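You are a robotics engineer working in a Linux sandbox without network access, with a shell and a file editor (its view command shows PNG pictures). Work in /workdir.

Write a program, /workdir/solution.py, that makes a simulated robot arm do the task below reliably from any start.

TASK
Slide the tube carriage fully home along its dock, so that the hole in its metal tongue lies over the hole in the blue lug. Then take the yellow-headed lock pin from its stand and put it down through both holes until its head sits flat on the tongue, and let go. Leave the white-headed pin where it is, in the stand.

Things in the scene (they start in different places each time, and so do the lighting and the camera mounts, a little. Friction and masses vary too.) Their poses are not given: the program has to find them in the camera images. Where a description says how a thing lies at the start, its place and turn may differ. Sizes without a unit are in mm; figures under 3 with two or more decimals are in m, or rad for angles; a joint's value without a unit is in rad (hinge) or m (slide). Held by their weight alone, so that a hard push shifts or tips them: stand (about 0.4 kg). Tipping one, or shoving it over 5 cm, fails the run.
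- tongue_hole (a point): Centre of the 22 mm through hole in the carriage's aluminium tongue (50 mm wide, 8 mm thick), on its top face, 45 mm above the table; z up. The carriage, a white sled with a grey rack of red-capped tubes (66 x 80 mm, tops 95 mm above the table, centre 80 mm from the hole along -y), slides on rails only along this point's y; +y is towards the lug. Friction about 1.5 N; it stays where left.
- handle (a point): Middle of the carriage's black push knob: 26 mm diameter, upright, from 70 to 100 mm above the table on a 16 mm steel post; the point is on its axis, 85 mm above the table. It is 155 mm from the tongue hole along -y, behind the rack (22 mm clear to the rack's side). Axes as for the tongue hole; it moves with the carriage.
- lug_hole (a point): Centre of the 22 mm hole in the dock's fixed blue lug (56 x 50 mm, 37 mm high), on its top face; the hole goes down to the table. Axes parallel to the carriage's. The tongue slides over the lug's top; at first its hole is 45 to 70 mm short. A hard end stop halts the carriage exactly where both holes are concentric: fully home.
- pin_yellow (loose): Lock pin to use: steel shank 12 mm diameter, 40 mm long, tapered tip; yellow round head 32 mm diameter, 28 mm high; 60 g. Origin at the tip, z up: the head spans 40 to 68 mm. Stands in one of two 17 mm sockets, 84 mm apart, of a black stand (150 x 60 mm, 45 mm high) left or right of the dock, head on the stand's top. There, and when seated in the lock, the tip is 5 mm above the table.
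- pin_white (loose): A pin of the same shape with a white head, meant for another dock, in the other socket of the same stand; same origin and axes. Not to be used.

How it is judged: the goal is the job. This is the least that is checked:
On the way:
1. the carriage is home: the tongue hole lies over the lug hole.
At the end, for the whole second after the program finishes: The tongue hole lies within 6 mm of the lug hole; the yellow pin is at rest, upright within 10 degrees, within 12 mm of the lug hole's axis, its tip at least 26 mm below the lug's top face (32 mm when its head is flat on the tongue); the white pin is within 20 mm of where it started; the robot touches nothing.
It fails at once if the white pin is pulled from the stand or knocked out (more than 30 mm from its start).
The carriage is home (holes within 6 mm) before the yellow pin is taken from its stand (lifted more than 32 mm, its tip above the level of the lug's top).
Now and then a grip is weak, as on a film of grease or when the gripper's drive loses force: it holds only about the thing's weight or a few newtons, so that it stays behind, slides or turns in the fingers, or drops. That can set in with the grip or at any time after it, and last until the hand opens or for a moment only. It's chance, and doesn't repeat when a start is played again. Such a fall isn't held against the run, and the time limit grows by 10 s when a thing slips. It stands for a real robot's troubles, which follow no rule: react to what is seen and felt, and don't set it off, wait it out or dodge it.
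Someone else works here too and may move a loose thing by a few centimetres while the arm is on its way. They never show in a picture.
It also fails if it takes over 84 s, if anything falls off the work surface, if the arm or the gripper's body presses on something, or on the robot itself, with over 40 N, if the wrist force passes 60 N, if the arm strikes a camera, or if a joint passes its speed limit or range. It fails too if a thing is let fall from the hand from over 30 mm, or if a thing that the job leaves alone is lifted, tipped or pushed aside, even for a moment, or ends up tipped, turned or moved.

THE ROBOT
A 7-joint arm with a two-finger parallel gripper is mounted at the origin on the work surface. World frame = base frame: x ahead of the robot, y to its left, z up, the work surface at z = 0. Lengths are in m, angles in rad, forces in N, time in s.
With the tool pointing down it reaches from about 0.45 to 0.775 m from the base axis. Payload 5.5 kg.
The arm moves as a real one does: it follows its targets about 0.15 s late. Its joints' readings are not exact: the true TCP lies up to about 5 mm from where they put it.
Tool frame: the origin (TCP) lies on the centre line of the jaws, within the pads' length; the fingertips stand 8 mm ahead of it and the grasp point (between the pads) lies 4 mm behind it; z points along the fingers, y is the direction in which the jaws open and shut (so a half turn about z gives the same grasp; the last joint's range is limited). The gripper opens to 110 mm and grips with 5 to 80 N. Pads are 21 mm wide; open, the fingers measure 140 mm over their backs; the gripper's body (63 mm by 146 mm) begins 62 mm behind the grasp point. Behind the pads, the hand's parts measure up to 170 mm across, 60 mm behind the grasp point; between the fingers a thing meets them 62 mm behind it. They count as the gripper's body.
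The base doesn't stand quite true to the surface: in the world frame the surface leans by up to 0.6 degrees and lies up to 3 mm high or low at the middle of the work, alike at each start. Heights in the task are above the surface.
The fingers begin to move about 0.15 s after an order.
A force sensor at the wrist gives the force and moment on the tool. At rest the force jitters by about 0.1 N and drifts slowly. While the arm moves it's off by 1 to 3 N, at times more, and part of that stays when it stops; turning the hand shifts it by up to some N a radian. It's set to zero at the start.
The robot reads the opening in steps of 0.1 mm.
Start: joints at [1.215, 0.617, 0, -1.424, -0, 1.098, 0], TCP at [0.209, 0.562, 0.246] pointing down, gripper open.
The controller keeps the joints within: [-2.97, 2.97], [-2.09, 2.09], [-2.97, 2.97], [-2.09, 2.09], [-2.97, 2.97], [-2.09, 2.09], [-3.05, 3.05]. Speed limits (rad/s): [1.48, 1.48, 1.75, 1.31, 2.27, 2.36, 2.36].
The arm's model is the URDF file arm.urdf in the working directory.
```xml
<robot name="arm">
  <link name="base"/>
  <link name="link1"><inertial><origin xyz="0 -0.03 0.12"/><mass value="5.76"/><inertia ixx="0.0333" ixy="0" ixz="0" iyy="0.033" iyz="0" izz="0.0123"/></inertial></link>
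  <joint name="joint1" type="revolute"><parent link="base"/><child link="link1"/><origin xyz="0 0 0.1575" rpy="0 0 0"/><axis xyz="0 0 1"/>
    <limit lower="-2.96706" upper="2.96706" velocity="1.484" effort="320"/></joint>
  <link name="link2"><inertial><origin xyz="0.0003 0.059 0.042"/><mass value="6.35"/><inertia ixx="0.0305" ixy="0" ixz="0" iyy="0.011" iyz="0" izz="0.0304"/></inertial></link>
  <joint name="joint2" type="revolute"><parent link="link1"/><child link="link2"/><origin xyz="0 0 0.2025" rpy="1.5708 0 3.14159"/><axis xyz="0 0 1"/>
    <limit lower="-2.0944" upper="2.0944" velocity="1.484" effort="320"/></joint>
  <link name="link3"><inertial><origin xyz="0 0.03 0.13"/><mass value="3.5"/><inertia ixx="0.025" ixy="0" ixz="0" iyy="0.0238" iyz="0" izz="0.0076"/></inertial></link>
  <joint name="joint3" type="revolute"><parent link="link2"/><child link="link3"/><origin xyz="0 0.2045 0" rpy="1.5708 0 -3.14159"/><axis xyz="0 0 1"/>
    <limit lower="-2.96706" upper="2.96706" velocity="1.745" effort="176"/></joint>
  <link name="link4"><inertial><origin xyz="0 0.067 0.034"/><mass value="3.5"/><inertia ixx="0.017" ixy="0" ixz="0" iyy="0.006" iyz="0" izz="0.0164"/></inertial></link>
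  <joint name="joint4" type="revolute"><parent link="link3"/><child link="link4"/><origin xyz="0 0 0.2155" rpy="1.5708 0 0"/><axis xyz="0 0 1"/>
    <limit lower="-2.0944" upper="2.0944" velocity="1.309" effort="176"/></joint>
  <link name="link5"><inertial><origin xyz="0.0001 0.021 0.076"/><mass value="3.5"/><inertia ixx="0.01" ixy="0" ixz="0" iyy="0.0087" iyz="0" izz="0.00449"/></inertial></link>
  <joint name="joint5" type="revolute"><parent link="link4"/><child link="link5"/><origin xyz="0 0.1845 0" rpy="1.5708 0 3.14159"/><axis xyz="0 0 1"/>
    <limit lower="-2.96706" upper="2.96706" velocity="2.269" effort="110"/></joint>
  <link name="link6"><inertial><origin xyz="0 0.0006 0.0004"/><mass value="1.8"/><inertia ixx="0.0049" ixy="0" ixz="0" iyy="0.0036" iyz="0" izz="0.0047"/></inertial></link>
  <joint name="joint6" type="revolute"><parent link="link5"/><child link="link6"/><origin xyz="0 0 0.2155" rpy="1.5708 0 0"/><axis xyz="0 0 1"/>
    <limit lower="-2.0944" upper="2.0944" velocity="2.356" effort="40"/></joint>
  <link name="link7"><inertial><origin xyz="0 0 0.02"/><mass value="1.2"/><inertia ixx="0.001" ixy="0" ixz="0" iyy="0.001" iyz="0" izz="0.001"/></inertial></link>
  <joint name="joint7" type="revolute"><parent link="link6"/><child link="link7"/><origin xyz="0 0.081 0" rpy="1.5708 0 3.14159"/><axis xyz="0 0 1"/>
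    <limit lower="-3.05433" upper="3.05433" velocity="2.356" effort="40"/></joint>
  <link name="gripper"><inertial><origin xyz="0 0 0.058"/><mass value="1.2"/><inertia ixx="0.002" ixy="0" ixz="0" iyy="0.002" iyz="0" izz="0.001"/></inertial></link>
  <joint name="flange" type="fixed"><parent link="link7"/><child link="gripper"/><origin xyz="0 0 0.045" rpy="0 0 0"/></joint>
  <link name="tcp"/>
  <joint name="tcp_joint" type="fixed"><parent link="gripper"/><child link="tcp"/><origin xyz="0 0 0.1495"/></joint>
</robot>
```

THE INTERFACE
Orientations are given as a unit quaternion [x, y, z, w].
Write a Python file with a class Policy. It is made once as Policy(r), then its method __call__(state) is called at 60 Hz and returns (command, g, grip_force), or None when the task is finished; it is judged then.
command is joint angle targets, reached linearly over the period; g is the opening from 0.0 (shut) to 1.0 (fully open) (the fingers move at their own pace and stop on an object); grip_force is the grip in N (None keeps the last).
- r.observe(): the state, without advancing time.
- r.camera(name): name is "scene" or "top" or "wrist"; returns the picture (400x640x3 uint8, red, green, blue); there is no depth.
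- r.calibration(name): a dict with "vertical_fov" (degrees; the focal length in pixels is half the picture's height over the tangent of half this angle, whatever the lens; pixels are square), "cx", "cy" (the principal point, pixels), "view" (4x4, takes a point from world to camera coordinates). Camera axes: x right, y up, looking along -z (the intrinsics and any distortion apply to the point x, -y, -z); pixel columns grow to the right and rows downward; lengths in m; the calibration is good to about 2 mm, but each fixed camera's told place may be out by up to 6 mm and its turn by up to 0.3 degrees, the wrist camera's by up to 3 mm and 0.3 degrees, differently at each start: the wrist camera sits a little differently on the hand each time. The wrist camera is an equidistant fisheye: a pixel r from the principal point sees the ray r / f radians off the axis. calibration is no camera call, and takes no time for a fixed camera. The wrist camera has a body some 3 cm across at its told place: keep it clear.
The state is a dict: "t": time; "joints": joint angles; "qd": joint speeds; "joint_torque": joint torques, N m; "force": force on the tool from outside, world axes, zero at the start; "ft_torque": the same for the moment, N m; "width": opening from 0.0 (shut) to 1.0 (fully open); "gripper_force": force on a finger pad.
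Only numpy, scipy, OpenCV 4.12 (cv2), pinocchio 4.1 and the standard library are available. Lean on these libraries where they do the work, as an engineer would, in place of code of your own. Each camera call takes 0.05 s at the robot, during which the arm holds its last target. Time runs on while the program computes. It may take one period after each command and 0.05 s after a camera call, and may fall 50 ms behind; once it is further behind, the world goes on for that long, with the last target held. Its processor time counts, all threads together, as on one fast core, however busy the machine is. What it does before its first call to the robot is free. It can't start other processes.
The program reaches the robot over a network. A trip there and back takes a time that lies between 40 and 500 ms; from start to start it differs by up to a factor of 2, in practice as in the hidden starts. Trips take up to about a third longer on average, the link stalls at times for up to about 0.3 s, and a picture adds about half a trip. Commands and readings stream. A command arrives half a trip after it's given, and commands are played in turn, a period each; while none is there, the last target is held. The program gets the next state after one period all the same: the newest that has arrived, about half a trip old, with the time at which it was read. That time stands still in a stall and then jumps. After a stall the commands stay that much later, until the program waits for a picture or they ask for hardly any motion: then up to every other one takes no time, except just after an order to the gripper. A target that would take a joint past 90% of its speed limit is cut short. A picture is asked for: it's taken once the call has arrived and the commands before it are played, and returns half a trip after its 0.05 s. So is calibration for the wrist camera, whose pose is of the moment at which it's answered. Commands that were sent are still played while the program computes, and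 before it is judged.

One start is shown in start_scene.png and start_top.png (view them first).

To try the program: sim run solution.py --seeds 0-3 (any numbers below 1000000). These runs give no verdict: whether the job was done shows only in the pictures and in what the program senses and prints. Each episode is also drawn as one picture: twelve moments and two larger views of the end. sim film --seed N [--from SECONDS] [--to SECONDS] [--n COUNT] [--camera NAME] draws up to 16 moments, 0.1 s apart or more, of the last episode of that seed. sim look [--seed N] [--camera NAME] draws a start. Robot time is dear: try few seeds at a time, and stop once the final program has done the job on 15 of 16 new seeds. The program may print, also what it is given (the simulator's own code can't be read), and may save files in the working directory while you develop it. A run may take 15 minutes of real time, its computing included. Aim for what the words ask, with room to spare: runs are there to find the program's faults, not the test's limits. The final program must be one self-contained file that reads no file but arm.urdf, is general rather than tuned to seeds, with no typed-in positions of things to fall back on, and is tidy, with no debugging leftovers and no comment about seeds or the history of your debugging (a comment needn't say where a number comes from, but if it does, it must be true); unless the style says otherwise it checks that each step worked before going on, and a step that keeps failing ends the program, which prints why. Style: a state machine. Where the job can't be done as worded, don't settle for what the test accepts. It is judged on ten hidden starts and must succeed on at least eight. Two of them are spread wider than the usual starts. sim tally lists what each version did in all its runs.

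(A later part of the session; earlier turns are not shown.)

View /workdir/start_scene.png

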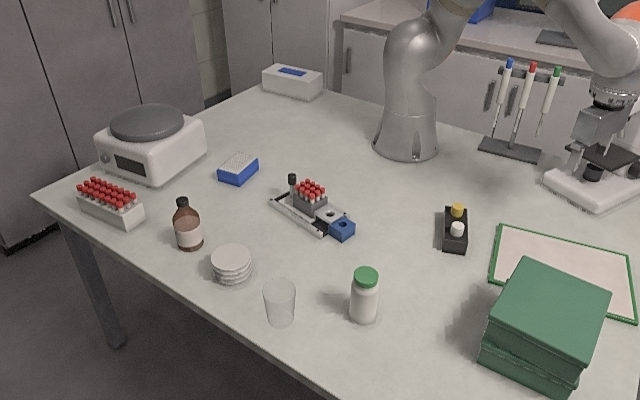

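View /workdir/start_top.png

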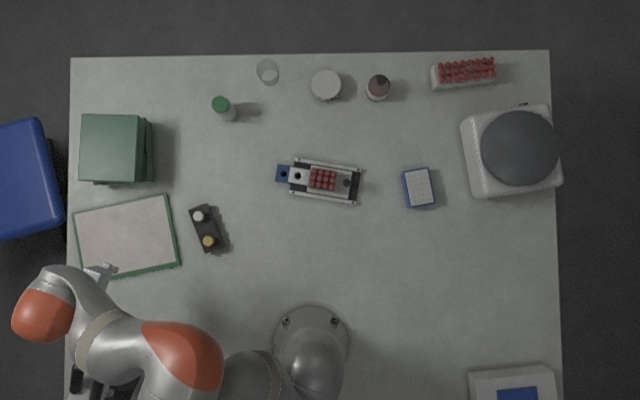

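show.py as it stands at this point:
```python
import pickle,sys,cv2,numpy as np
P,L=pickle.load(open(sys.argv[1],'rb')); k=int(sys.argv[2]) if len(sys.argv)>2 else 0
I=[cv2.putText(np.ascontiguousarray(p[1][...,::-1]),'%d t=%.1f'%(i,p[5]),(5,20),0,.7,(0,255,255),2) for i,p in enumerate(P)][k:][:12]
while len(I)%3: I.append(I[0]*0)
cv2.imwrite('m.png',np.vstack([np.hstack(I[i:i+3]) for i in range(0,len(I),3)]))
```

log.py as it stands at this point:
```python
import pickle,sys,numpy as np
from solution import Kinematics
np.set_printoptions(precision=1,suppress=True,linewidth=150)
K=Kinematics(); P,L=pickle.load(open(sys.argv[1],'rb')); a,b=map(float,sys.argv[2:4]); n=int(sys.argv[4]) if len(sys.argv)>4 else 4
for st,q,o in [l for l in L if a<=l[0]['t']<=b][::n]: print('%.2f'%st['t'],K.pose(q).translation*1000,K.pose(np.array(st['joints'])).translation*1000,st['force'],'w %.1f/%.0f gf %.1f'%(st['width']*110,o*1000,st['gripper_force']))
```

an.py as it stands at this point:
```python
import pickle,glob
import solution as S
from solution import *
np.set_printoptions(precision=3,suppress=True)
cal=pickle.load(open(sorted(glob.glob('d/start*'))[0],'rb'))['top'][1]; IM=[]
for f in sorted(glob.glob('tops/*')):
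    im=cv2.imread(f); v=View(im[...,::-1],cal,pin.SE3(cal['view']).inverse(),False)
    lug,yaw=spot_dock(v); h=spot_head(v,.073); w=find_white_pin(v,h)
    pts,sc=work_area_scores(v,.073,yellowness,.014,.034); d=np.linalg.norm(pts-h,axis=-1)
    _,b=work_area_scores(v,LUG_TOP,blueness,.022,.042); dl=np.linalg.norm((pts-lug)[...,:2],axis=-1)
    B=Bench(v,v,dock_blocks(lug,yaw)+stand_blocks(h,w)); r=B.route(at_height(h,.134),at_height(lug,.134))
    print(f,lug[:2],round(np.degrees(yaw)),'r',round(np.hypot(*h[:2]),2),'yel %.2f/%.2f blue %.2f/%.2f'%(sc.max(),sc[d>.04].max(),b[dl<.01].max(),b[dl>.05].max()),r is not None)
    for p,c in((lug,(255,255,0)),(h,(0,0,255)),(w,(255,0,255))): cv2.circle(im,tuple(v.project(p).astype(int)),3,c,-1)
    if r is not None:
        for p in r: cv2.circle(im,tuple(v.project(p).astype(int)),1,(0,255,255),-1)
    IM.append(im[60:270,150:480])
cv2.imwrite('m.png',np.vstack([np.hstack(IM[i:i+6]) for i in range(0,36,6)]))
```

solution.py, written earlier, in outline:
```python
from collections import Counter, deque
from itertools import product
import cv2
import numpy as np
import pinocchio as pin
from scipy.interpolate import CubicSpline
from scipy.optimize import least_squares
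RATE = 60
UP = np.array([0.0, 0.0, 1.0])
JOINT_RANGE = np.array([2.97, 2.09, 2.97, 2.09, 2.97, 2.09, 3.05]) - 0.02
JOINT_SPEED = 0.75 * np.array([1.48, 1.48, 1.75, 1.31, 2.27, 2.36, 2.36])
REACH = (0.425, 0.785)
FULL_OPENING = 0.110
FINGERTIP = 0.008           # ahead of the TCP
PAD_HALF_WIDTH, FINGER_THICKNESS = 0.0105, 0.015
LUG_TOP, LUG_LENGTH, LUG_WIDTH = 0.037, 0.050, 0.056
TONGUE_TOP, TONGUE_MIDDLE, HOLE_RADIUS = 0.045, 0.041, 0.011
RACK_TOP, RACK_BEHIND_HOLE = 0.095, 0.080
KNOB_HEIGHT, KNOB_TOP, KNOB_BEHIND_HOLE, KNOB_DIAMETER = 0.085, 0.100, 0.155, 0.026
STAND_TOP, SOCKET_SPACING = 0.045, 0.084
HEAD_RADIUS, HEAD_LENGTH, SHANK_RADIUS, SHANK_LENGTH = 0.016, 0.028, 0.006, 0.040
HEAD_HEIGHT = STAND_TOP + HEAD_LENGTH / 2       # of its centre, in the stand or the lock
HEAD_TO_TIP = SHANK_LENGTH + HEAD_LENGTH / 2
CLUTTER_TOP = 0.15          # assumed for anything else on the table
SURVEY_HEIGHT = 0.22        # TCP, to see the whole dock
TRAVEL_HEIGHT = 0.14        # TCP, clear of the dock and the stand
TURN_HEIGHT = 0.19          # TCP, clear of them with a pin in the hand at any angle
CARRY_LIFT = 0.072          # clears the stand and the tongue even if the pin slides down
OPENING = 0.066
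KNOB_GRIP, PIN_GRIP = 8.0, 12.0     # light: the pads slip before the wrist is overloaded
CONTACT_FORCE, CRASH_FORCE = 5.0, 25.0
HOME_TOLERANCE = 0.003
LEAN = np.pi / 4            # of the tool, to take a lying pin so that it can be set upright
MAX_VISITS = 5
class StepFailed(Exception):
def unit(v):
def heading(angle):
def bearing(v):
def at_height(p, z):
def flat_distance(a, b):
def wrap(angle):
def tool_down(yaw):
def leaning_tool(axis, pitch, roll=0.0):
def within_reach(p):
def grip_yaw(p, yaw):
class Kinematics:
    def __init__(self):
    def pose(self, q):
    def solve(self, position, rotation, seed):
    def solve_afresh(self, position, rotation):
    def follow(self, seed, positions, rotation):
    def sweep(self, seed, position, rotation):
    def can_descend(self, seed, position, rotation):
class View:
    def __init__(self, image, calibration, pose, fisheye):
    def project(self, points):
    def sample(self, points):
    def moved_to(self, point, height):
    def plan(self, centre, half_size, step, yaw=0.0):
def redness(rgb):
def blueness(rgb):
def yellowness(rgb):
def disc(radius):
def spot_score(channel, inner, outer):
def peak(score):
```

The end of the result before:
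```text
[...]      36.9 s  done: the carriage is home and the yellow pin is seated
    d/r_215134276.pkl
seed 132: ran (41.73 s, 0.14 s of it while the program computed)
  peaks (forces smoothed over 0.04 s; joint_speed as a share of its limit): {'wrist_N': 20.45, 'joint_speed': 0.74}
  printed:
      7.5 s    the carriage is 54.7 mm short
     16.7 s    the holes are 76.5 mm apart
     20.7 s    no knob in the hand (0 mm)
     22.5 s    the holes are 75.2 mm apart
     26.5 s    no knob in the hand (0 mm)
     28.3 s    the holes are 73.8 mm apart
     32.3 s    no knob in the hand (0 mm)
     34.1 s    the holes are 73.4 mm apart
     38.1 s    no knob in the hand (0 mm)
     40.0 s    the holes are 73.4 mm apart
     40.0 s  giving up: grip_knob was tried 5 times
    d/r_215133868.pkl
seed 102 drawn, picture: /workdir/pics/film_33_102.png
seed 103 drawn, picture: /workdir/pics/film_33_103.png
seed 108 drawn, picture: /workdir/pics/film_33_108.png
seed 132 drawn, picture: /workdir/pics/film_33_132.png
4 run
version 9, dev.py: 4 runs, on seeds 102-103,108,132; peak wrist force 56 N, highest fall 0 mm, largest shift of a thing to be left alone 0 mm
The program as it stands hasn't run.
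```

```bash
cd /workdir; python3 show.py d/r_215133868.pkl 2; cp m.png m1.png;  python3 log.py d/r_215133868.pkl 10 15 15; python3 show.py d/r_215145718.pkl 2; python3 log.py d/r_215145718.pkl 34.5 38.4 6
```

View /workdir/m1.png

View /workdir/m.png

View /workdir/pics/film_33_102.png

```text
10.00 [459.4 -60.7  86. ] [459.4 -60.7  86.5] [-0.3  0.1  0.1] w 66.0/66 gf 0.0
10.25 [459.4 -60.7  86. ] [459.4 -60.7  86. ] [-0.2 -0.2  0.2] w 66.0/0 gf 0.0
10.50 [459.4 -60.7  86. ] [459.3 -60.7  86. ] [-16.3  -4.1   4.9] w 27.7/0 gf 7.6
10.75 [459.4 -60.6  86. ] [458.2 -60.9  85.9] [-15.5  -4.2  13.1] w 25.9/0 gf 8.0
11.00 [457.8 -53.7  86. ] [458.2 -60.9  85.9] [-15.3  -4.5  13. ] w 25.9/0 gf 8.0
11.25 [454.3 -38.8  86. ] [457.4 -57.3  85.9] [-14.8  -5.4  11. ] w 25.8/0 gf 8.0
11.50 [450.5 -22.7  86. ] [454.6 -45.1  85.8] [-13.4  -5.2   5.8] w 25.8/0 gf 8.0
11.75 [448.1 -12.6  86. ] [450.9 -29.   85.7] [-10.9  -4.3  -0.8] w 25.8/0 gf 8.0
12.00 [447.8 -11.4  86. ] [448.  -16.2  85.7] [-7.9 -3.1 -5.7] w 25.8/0 gf 8.0
12.25 [447.8 -11.4  86. ] [447.  -11.8  85.7] [-7.  -3.4 -7.5] w 25.8/0 gf 8.0
12.50 [447.8 -11.4  86. ] [446.9 -11.5  85.7] [-7.  -3.4 -7.5] w 25.8/0 gf 8.0
12.75 [447.8 -11.4  86. ] [446.9 -11.5  85.7] [-6.9 -3.4 -7.6] w 25.8/0 gf 8.0
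13.00 [447.8 -11.4  86. ] [446.9 -11.5  85.7] [-7.  -3.3 -7.4] w 25.8/0 gf 8.0
13.25 [447.8 -11.4  86. ] [446.9 -11.5  85.7] [-7.  -3.5 -7.3] w 25.8/0 gf 8.0
13.50 [447.6 -10.7  86. ] [446.9 -11.5  85.7] [-7.1 -3.4 -7.4] w 25.8/0 gf 8.0
13.75 [447.3  -9.5  86. ] [446.8 -11.3  85.7] [-7.  -3.2 -7.7] w 25.8/0 gf 8.0
14.00 [447.1  -8.3  86. ] [446.6 -10.1  85.7] [-6.7 -3.2 -8.1] w 25.8/0 gf 8.0
14.25 [446.8  -7.1  86. ] [446.3  -8.9  85.7] [-6.5 -3.2 -8.8] w 25.8/0 gf 8.0
14.50 [446.5  -5.9  86. ] [446.   -7.7  85.7] [-6.6 -3.1 -9.1] w 25.8/0 gf 8.0
14.75 [446.4  -5.5  86. ] [445.9  -7.2  85.7] [ -5.5 -17.6  -4.7] w 25.8/66 gf 8.0
15.00 [446.4  -5.5  86. ] [446.4  -5.7  86. ] [0.  0.2 0.1] w 42.7/66 gf 0.0
34.50 [546.4 214.5  57.9] [546.4 214.5  60.1] [-0.1 -0.1 -0.2] w 31.6/0 gf 12.0
34.60 [546.4 214.5  57.3] [546.4 214.5  59.6] [-0.  -0.  -0.5] w 31.6/0 gf 12.0
34.70 [546.4 214.5  56.7] [546.4 214.5  59. ] [-0.1 -0.   0.1] w 31.6/0 gf 12.0
34.80 [546.4 214.5  56.1] [546.4 214.5  58.4] [-0.3 -0.1  1.3] w 31.6/0 gf 12.0
34.90 [546.4 214.5  55.5] [546.4 214.5  57.8] [-0.2 -0.   1. ] w 31.6/0 gf 12.0
35.00 [546.4 214.5  54.9] [546.4 214.5  57.2] [-0.6  0.2  1.1] w 31.6/0 gf 12.0
35.10 [546.4 214.5  54.3] [546.4 214.5  56.6] [-0.5  0.2  1.2] w 31.6/0 gf 12.0
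35.20 [546.4 214.5  53.7] [546.4 214.5  56. ] [-0.3  0.1  1.2] w 31.6/0 gf 12.0
35.30 [546.4 214.5  53.1] [546.4 214.5  55.4] [-0.5  0.1  1.3] w 31.6/0 gf 12.0
35.40 [546.4 214.5  52.5] [546.4 214.5  54.8] [-0.4  0.   1.3] w 31.6/0 gf 12.0
35.50 [546.4 214.5  51.9] [546.4 214.5  54.2] [-0.5 -0.   1.3] w 31.6/0 gf 12.0
35.60 [546.4 214.5  51.3] [546.4 214.5  53.6] [-0.3  0.2  1.1] w 31.6/0 gf 12.0
35.70 [546.4 214.5  50.7] [546.4 214.5  53.1] [-0.2  0.   1.3] w 31.6/0 gf 12.0
35.80 [546.4 214.5  50.1] [546.4 214.5  52.5] [-0.4  0.   1.4] w 31.6/0 gf 12.0
35.90 [546.4 214.5  49.6] [546.4 214.5  51.9] [-1.1 -0.2  7.1] w 31.6/0 gf 15.3
36.00 [546.4 214.5  49.6] [546.8 214.6  51.7] [-1.2 -0.  21.4] w 31.6/66 gf 22.2
36.10 [546.4 214.5  49.6] [547.2 214.8  51.5] [-1.8 -0.2 35.7] w 31.6/66 gf 29.3
36.20 [546.4 214.5  49.6] [547.5 214.9  51.4] [-2.  -0.5 49.3] w 31.7/66 gf 29.1
36.30 [546.4 214.5  49.6] [547.7 215.   51.4] [ 0.7  0.2 53.1] w 32.4/66 gf 26.8
36.40 [546.4 214.5  49.6] [547.8 215.   51.3] [-2.1 -0.6 55.7] w 32.5/66 gf 27.8
36.50 [546.4 214.5  49.6] [547.8 215.   51.3] [-2.3 -0.9 56.3] w 32.5/66 gf 28.1
36.60 [546.4 214.5  49.6] [547.8 215.   51.3] [-2.4 -0.9 56.4] w 32.5/66 gf 28.2
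36.70 [546.4 214.5  49.6] [547.8 215.   51.3] [-2.4 -1.  56.5] w 32.5/66 gf 28.2
36.80 [546.4 214.5  49.6] [547.8 215.   51.3] [-2.3 -1.  56.4] w 32.5/66 gf 28.2
36.90 [546.4 214.5  49.6] [547.8 215.   51.3] [-2.4 -0.9 56.5] w 32.5/66 gf 28.2
37.00 [546.4 214.5  49.6] [547.8 215.   51.3] [-2.3 -1.  56.6] w 32.5/66 gf 28.2
37.10 [546.4 214.5  49.6] [547.8 215.   51.3] [-2.2 -0.9 56.7] w 32.5/66 gf 28.2
37.20 [546.4 214.5  49.6] [547.8 215.   51.3] [-2.2 -1.  56.5] w 32.5/66 gf 28.2
37.30 [546.4 214.5  49.6] [547.8 215.   51.3] [-2.3 -0.9 56.5] w 32.5/66 gf 28.2
37.40 [546.4 214.5  49.6] [547.8 215.   51.3] [-2.4 -0.9 56.6] w 32.5/66 gf 28.2
37.50 [546.4 214.5  49.6] [547.8 215.   51.3] [-2.2 -0.9 56.5] w 32.5/66 gf 28.2
37.60 [546.4 214.5  49.6] [547.8 215.   51.3] [-2.3 -0.7 56.6] w 32.5/66 gf 28.2
37.70 [546.4 214.5  49.6] [547.8 215.   51.3] [-2.3 -0.9 56.5] w 32.5/66 gf 28.2
37.80 [546.4 214.5  49.6] [547.8 215.   51.3] [-2.5 -1.  56.5] w 32.5/66 gf 28.2
37.90 [546.4 214.5  49.6] [547.8 215.   51.3] [-2.4 -0.9 56.6] w 32.5/66 gf 28.2
38.00 [546.4 214.5  49.6] [547.8 215.   51.3] [-2.4 -0.9 56.5] w 32.5/66 gf 28.2
38.10 [546.4 214.5  49.6] [547.8 215.   51.3] [-2.3 -1.  56.6] w 32.5/66 gf 28.2
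38.20 [546.4 214.5  49.6] [547.8 215.   51.3] [-2.3 -0.9 56.6] w 32.5/66 gf 28.2
38.30 [546.4 214.5  49.6] [547.8 215.   51.3] [-2.2 -0.9 56.4] w 32.5/66 gf 28.2
38.40 [546.4 214.5  49.6] [547.8 215.   51.3] [-2.3 -0.9 56.5] w 32.5/66 gf 28.2
```

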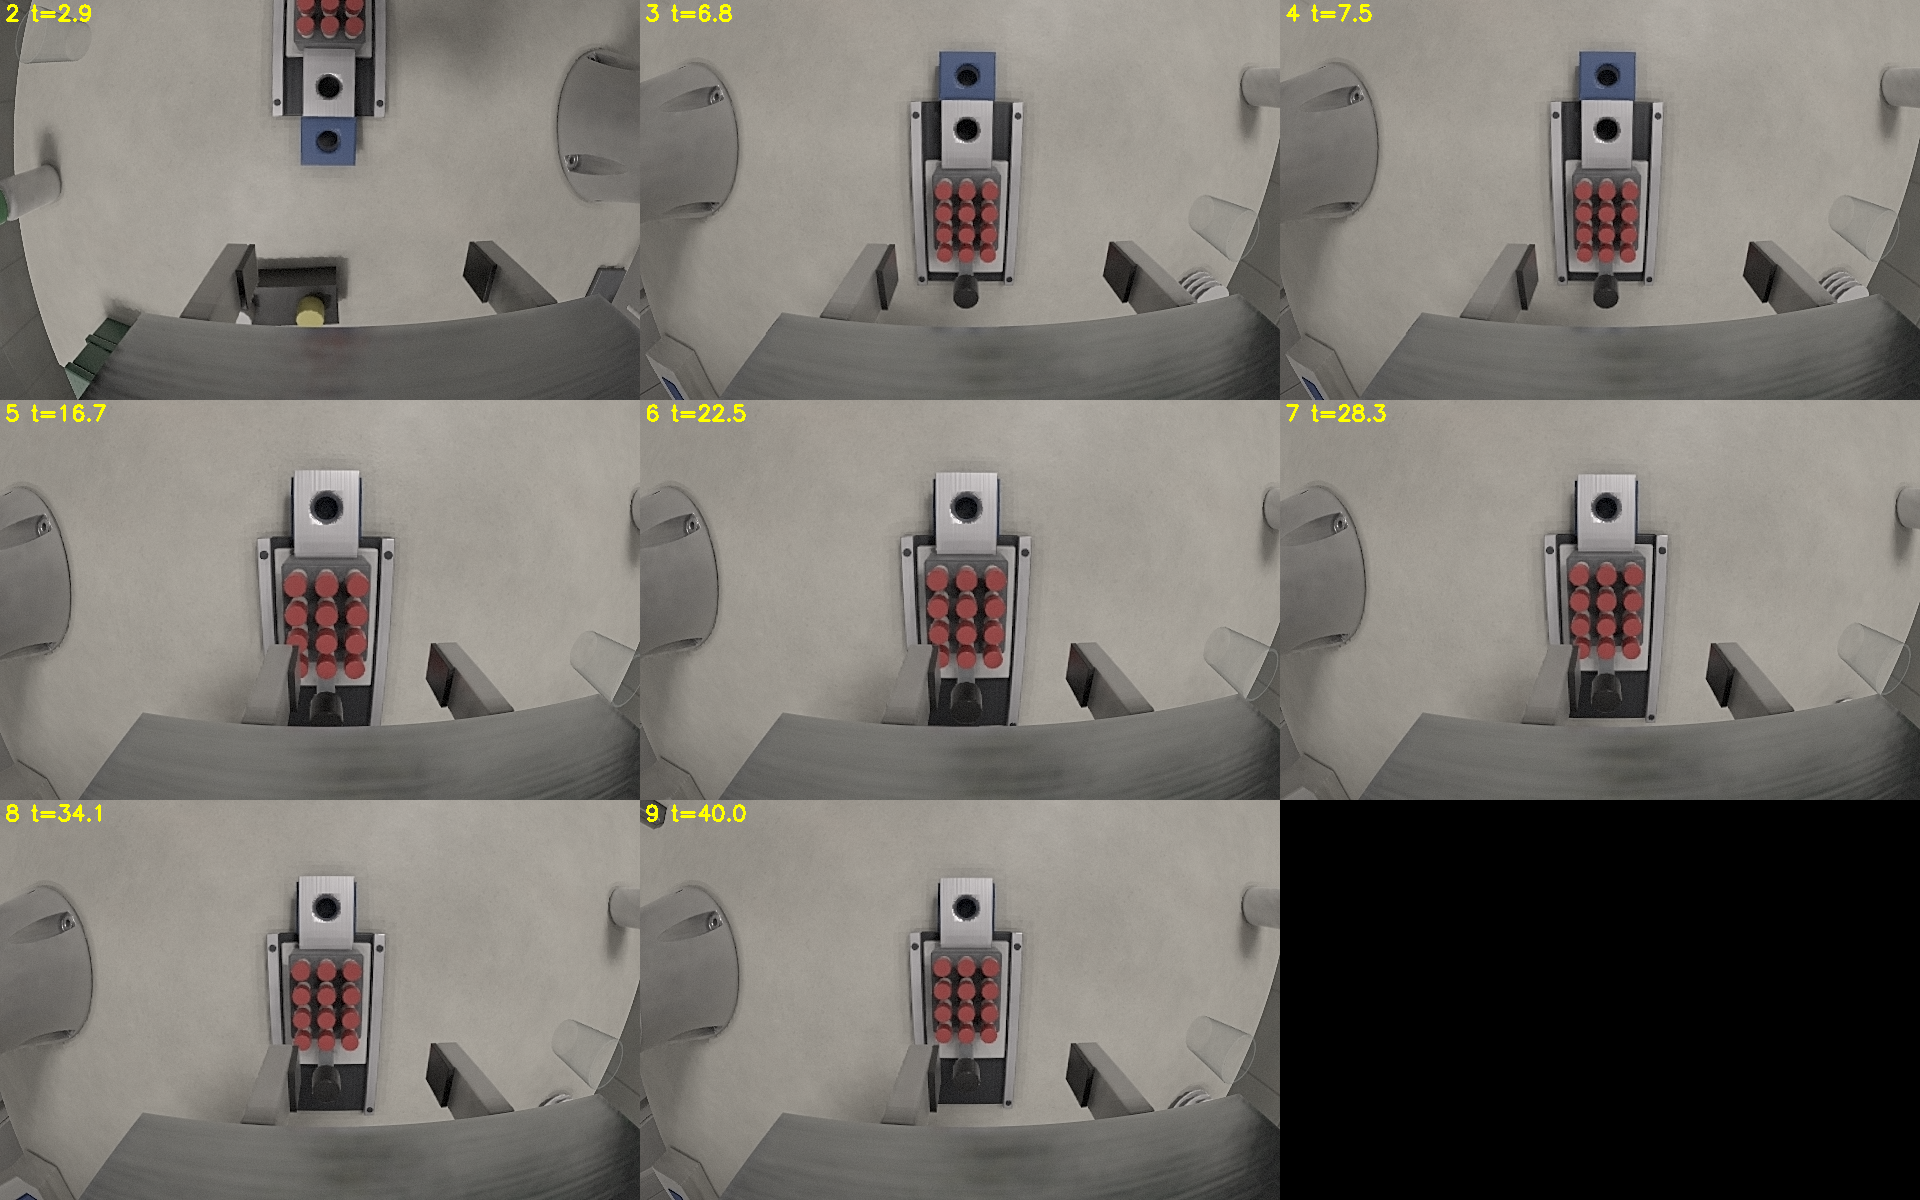

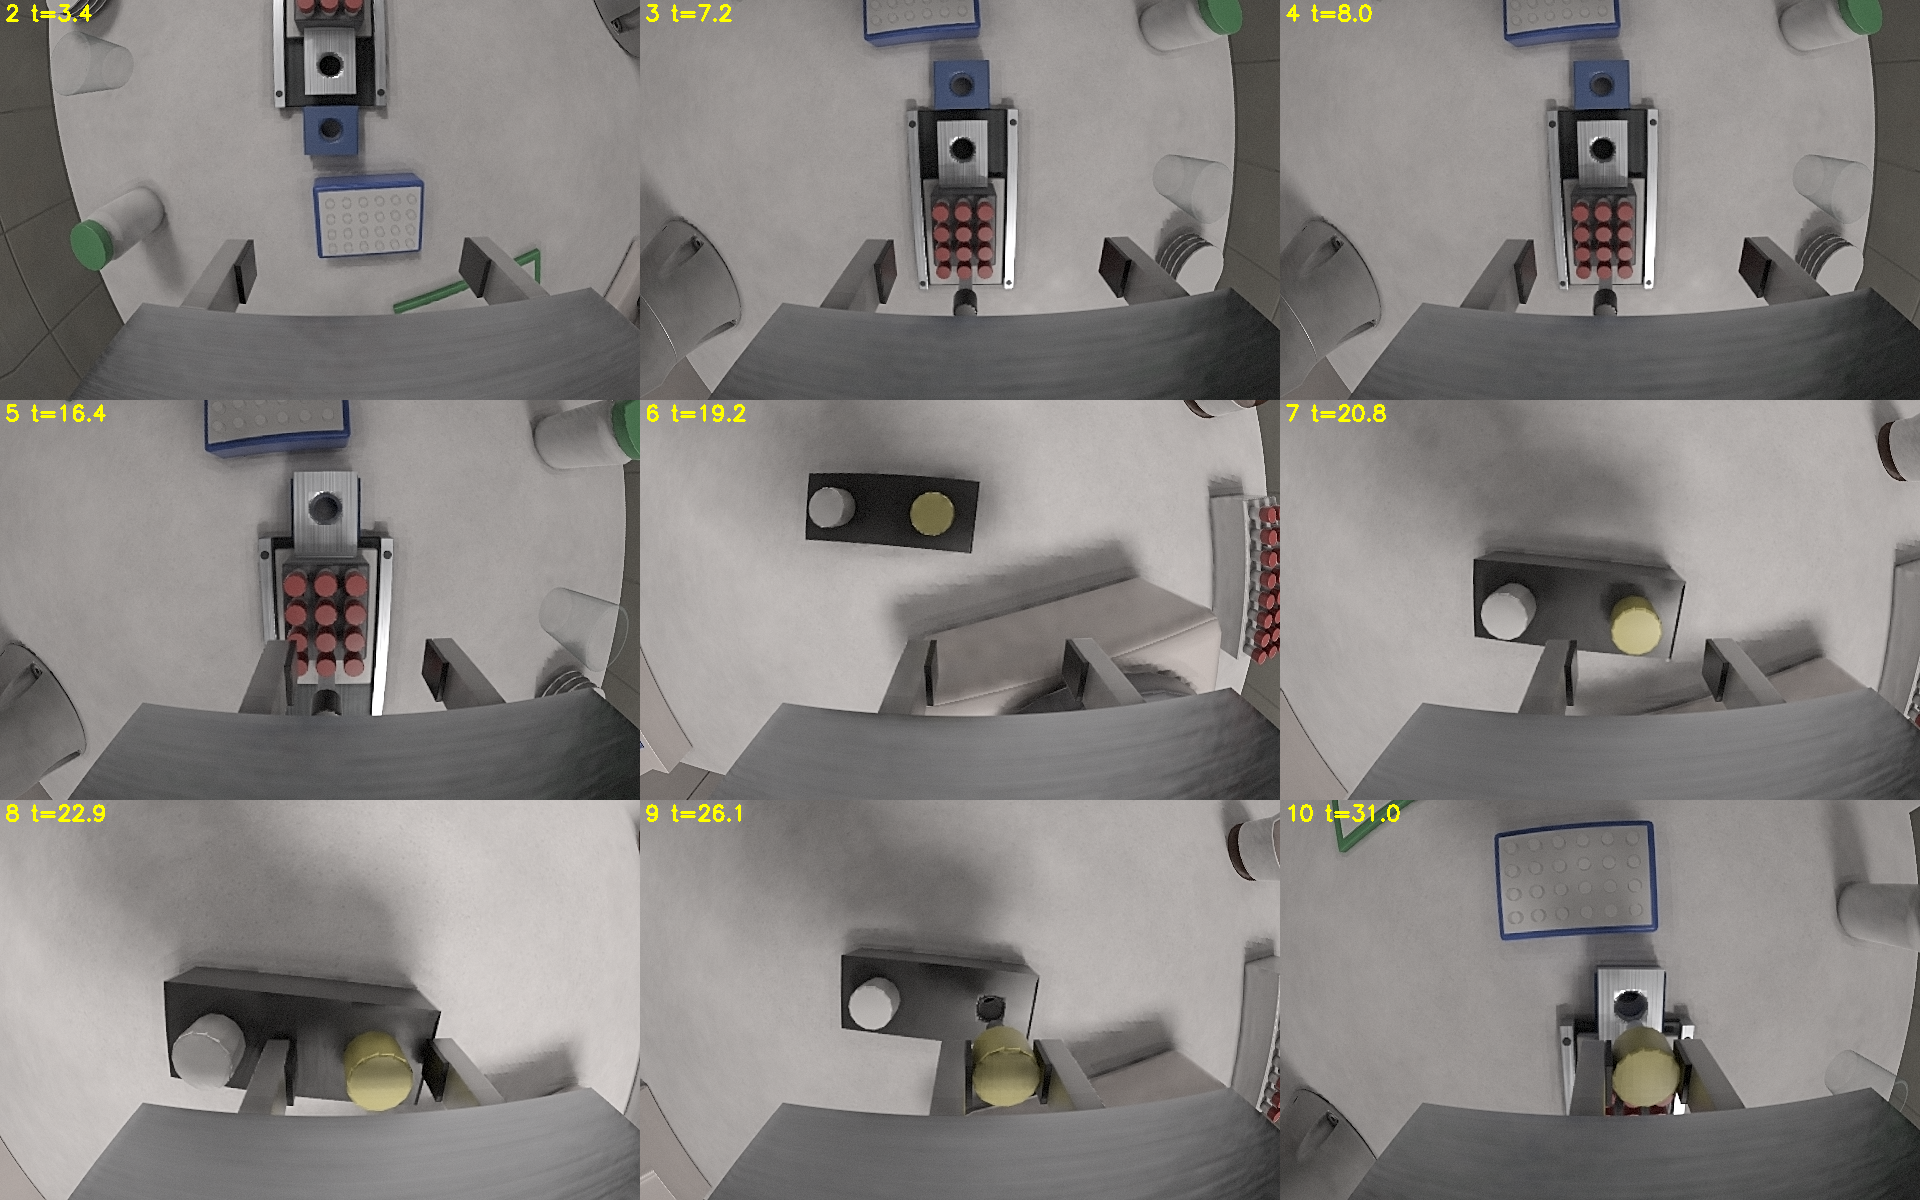

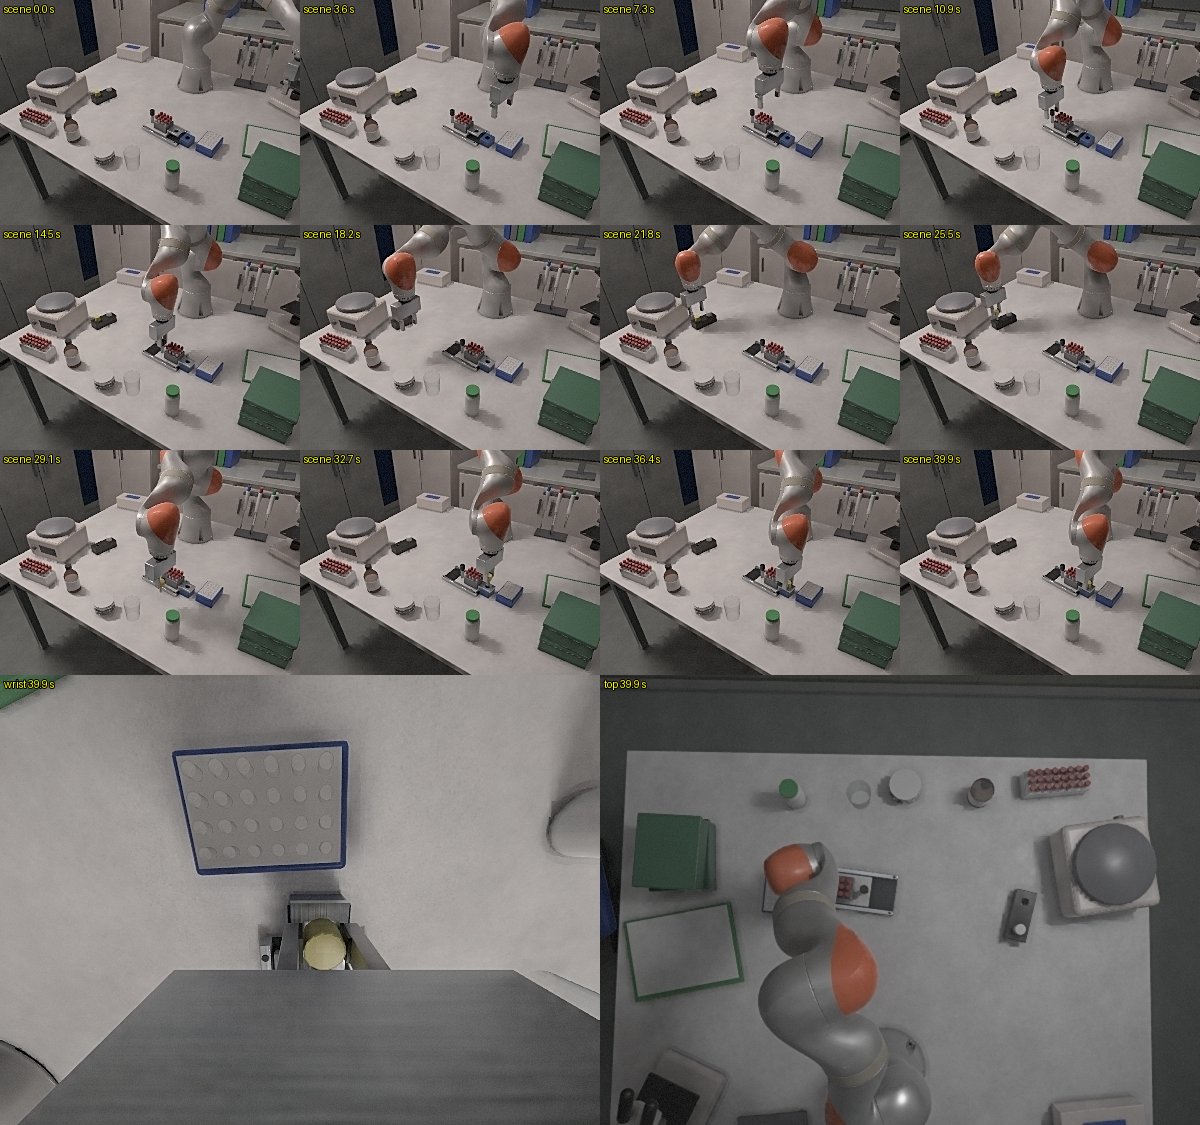

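```bash
cd /workdir; cat > an.py <<'E'
import pickle,glob
from solution import *
np.set_printoptions(precision=1,suppress=True)
IM=[];seen=set()
for f in sorted(glob.glob('d/r_*')):
    P,L=pickle.load(open(f,'rb')); p=P[0]; v=View(p[1],p[2],pin.SE3(p[2]['view']).inverse(),False); lug,yaw=spot_dock(v)
    W=[View(p[1],p[2],pin.SE3(p[3]),True) for p in P if p[0]=='wrist']
    ho=measure_tongue_hole(W[2],lug-.06*heading(yaw)); rk=measure_rack(W[2],ho-.08*heading(yaw)); lug=measure_lug_hole(W[2],lug,bearing(ho-rk)); yaw=bearing(lug-rk); a=heading(yaw)
    h,m=measure_head(W[-2:],at_height(lug,.057),[.1,.1,.01]); truth=(h[2]-.059)*1000 if m<1.5 and flat_distance(h,lug)<.01 else np.nan
    key=tuple(np.round(lug*200)); 
    if key in seen and np.isnan(truth): continue
    new=key not in seen; seen.add(key); o=[]
    for w,hh in((W[2],ho),(W[3],lug)):
        pts,rgb=w.plan(at_height(hh-.08*a,RACK_TOP),.06,.0003,yaw); red=redness(rgb); caps=red>.5*np.percentile(red,96)
        rows=np.flatnonzero(caps.sum(1)*.0003>.008); cols=np.flatnonzero(caps.sum(0)*.0003>.01)
        far=pts[rows[0],200]; near=pts[rows[-1],200]; tan=((w.position-far)@a)/(w.position[2]-.095)-((w.position-hh)@a)/(w.position[2]-.041)
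        o+=[(hh-far)@a*1000,(hh-near)@a*1000,(cols[-1]-cols[0])*.3,tan*10,(hh-far)@a*1000-truth*tan]
    print(f[4:13],'truth %.1f'%truth,np.array(o), measure_tongue_hole(W[3],lug) is not None)
    if new:
        pts,rgb=W[3].plan(at_height(lug,.041),.04,.0003,yaw); IM.append(np.clip(rgb[::-1,::-1,::-1]*150,0,255).astype('u1'))
IM+=[IM[0]*0]*(-len(IM)%6); cv2.imwrite('m.png',np.vstack([np.hstack(IM[i:i+6]) for i in range(0,len(IM),6)]))
E
python3 an.py
```

View /workdir/m.png

```text
213873587 truth nan [117.5  40.4  54.3   4.9   nan 115.7  40.7  53.7   6.2   nan] True
213884615 truth -1.8 [117.2  40.1  53.7   4.8 118.1 116.9  40.7  53.7   6.3 118.1] True
213892111 truth -1.8 [116.6  39.5  53.4   4.9 117.5 116.   40.7  53.4   6.3 117.1] True
213999941 truth -0.1 [118.7  40.7  54.3   4.9 118.7 118.7  41.6  54.6   6.4 118.8] True
214000697 truth -1.6 [117.5  41.3  54.    4.7 118.2 117.2  41.   54.    6.3 118.2] True
214000995 truth -4.3 [115.7  41.   53.4   4.7 117.7 115.1  40.7  52.8   6.2 117.8] True
214037574 truth -3.1 [116.6  40.4  53.7   4.8 118.1 115.1  40.4  53.1   6.2 117.1] True
214062117 truth -1.8 [117.2  40.7  53.7   4.8 118.1 117.2  41.3  53.7   6.3 118.4] True
214065540 truth -5.5 [117.2  40.7  53.7   4.8 119.9 115.4  40.7  53.7   6.2 118.8] True
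214088373 truth -2.3 [117.2  41.6  53.7   4.8 118.3 116.6  41.6  53.4   6.3 118. ] True
214107387 truth -6.3 [115.7  40.7  53.7   4.7 118.7 115.1  40.7  53.1   6.2 119. ] True
214875361 truth -4.0 [115.7  41.   53.4   4.7 117.6 119.   44.3  52.8   6.3 121.5] True
214885663 truth -1.2 [117.5  41.3  54.    4.7 118.1 117.2  41.   54.    6.2 117.9] True
214890551 truth -2.4 [116.9  40.7  53.7   4.8 118.1 120.2  44.9  53.4   6.3 121.7] True
215133868 truth nan [117.2  41.6  53.4   4.7   nan 116.6  41.   53.7   6.1   nan] False
215133989 truth -2.0 [117.2  39.2  54.    4.9 118.2 116.9  40.4  54.    6.1 118.1] True
215134276 truth -6.2 [116.6  41.   53.4   4.7 119.5 114.5  41.   53.1   6.  118.2] True
215145718 truth nan [115.1  39.5  52.8   4.8   nan 113.9  40.7  52.8   6.    nan] True
```

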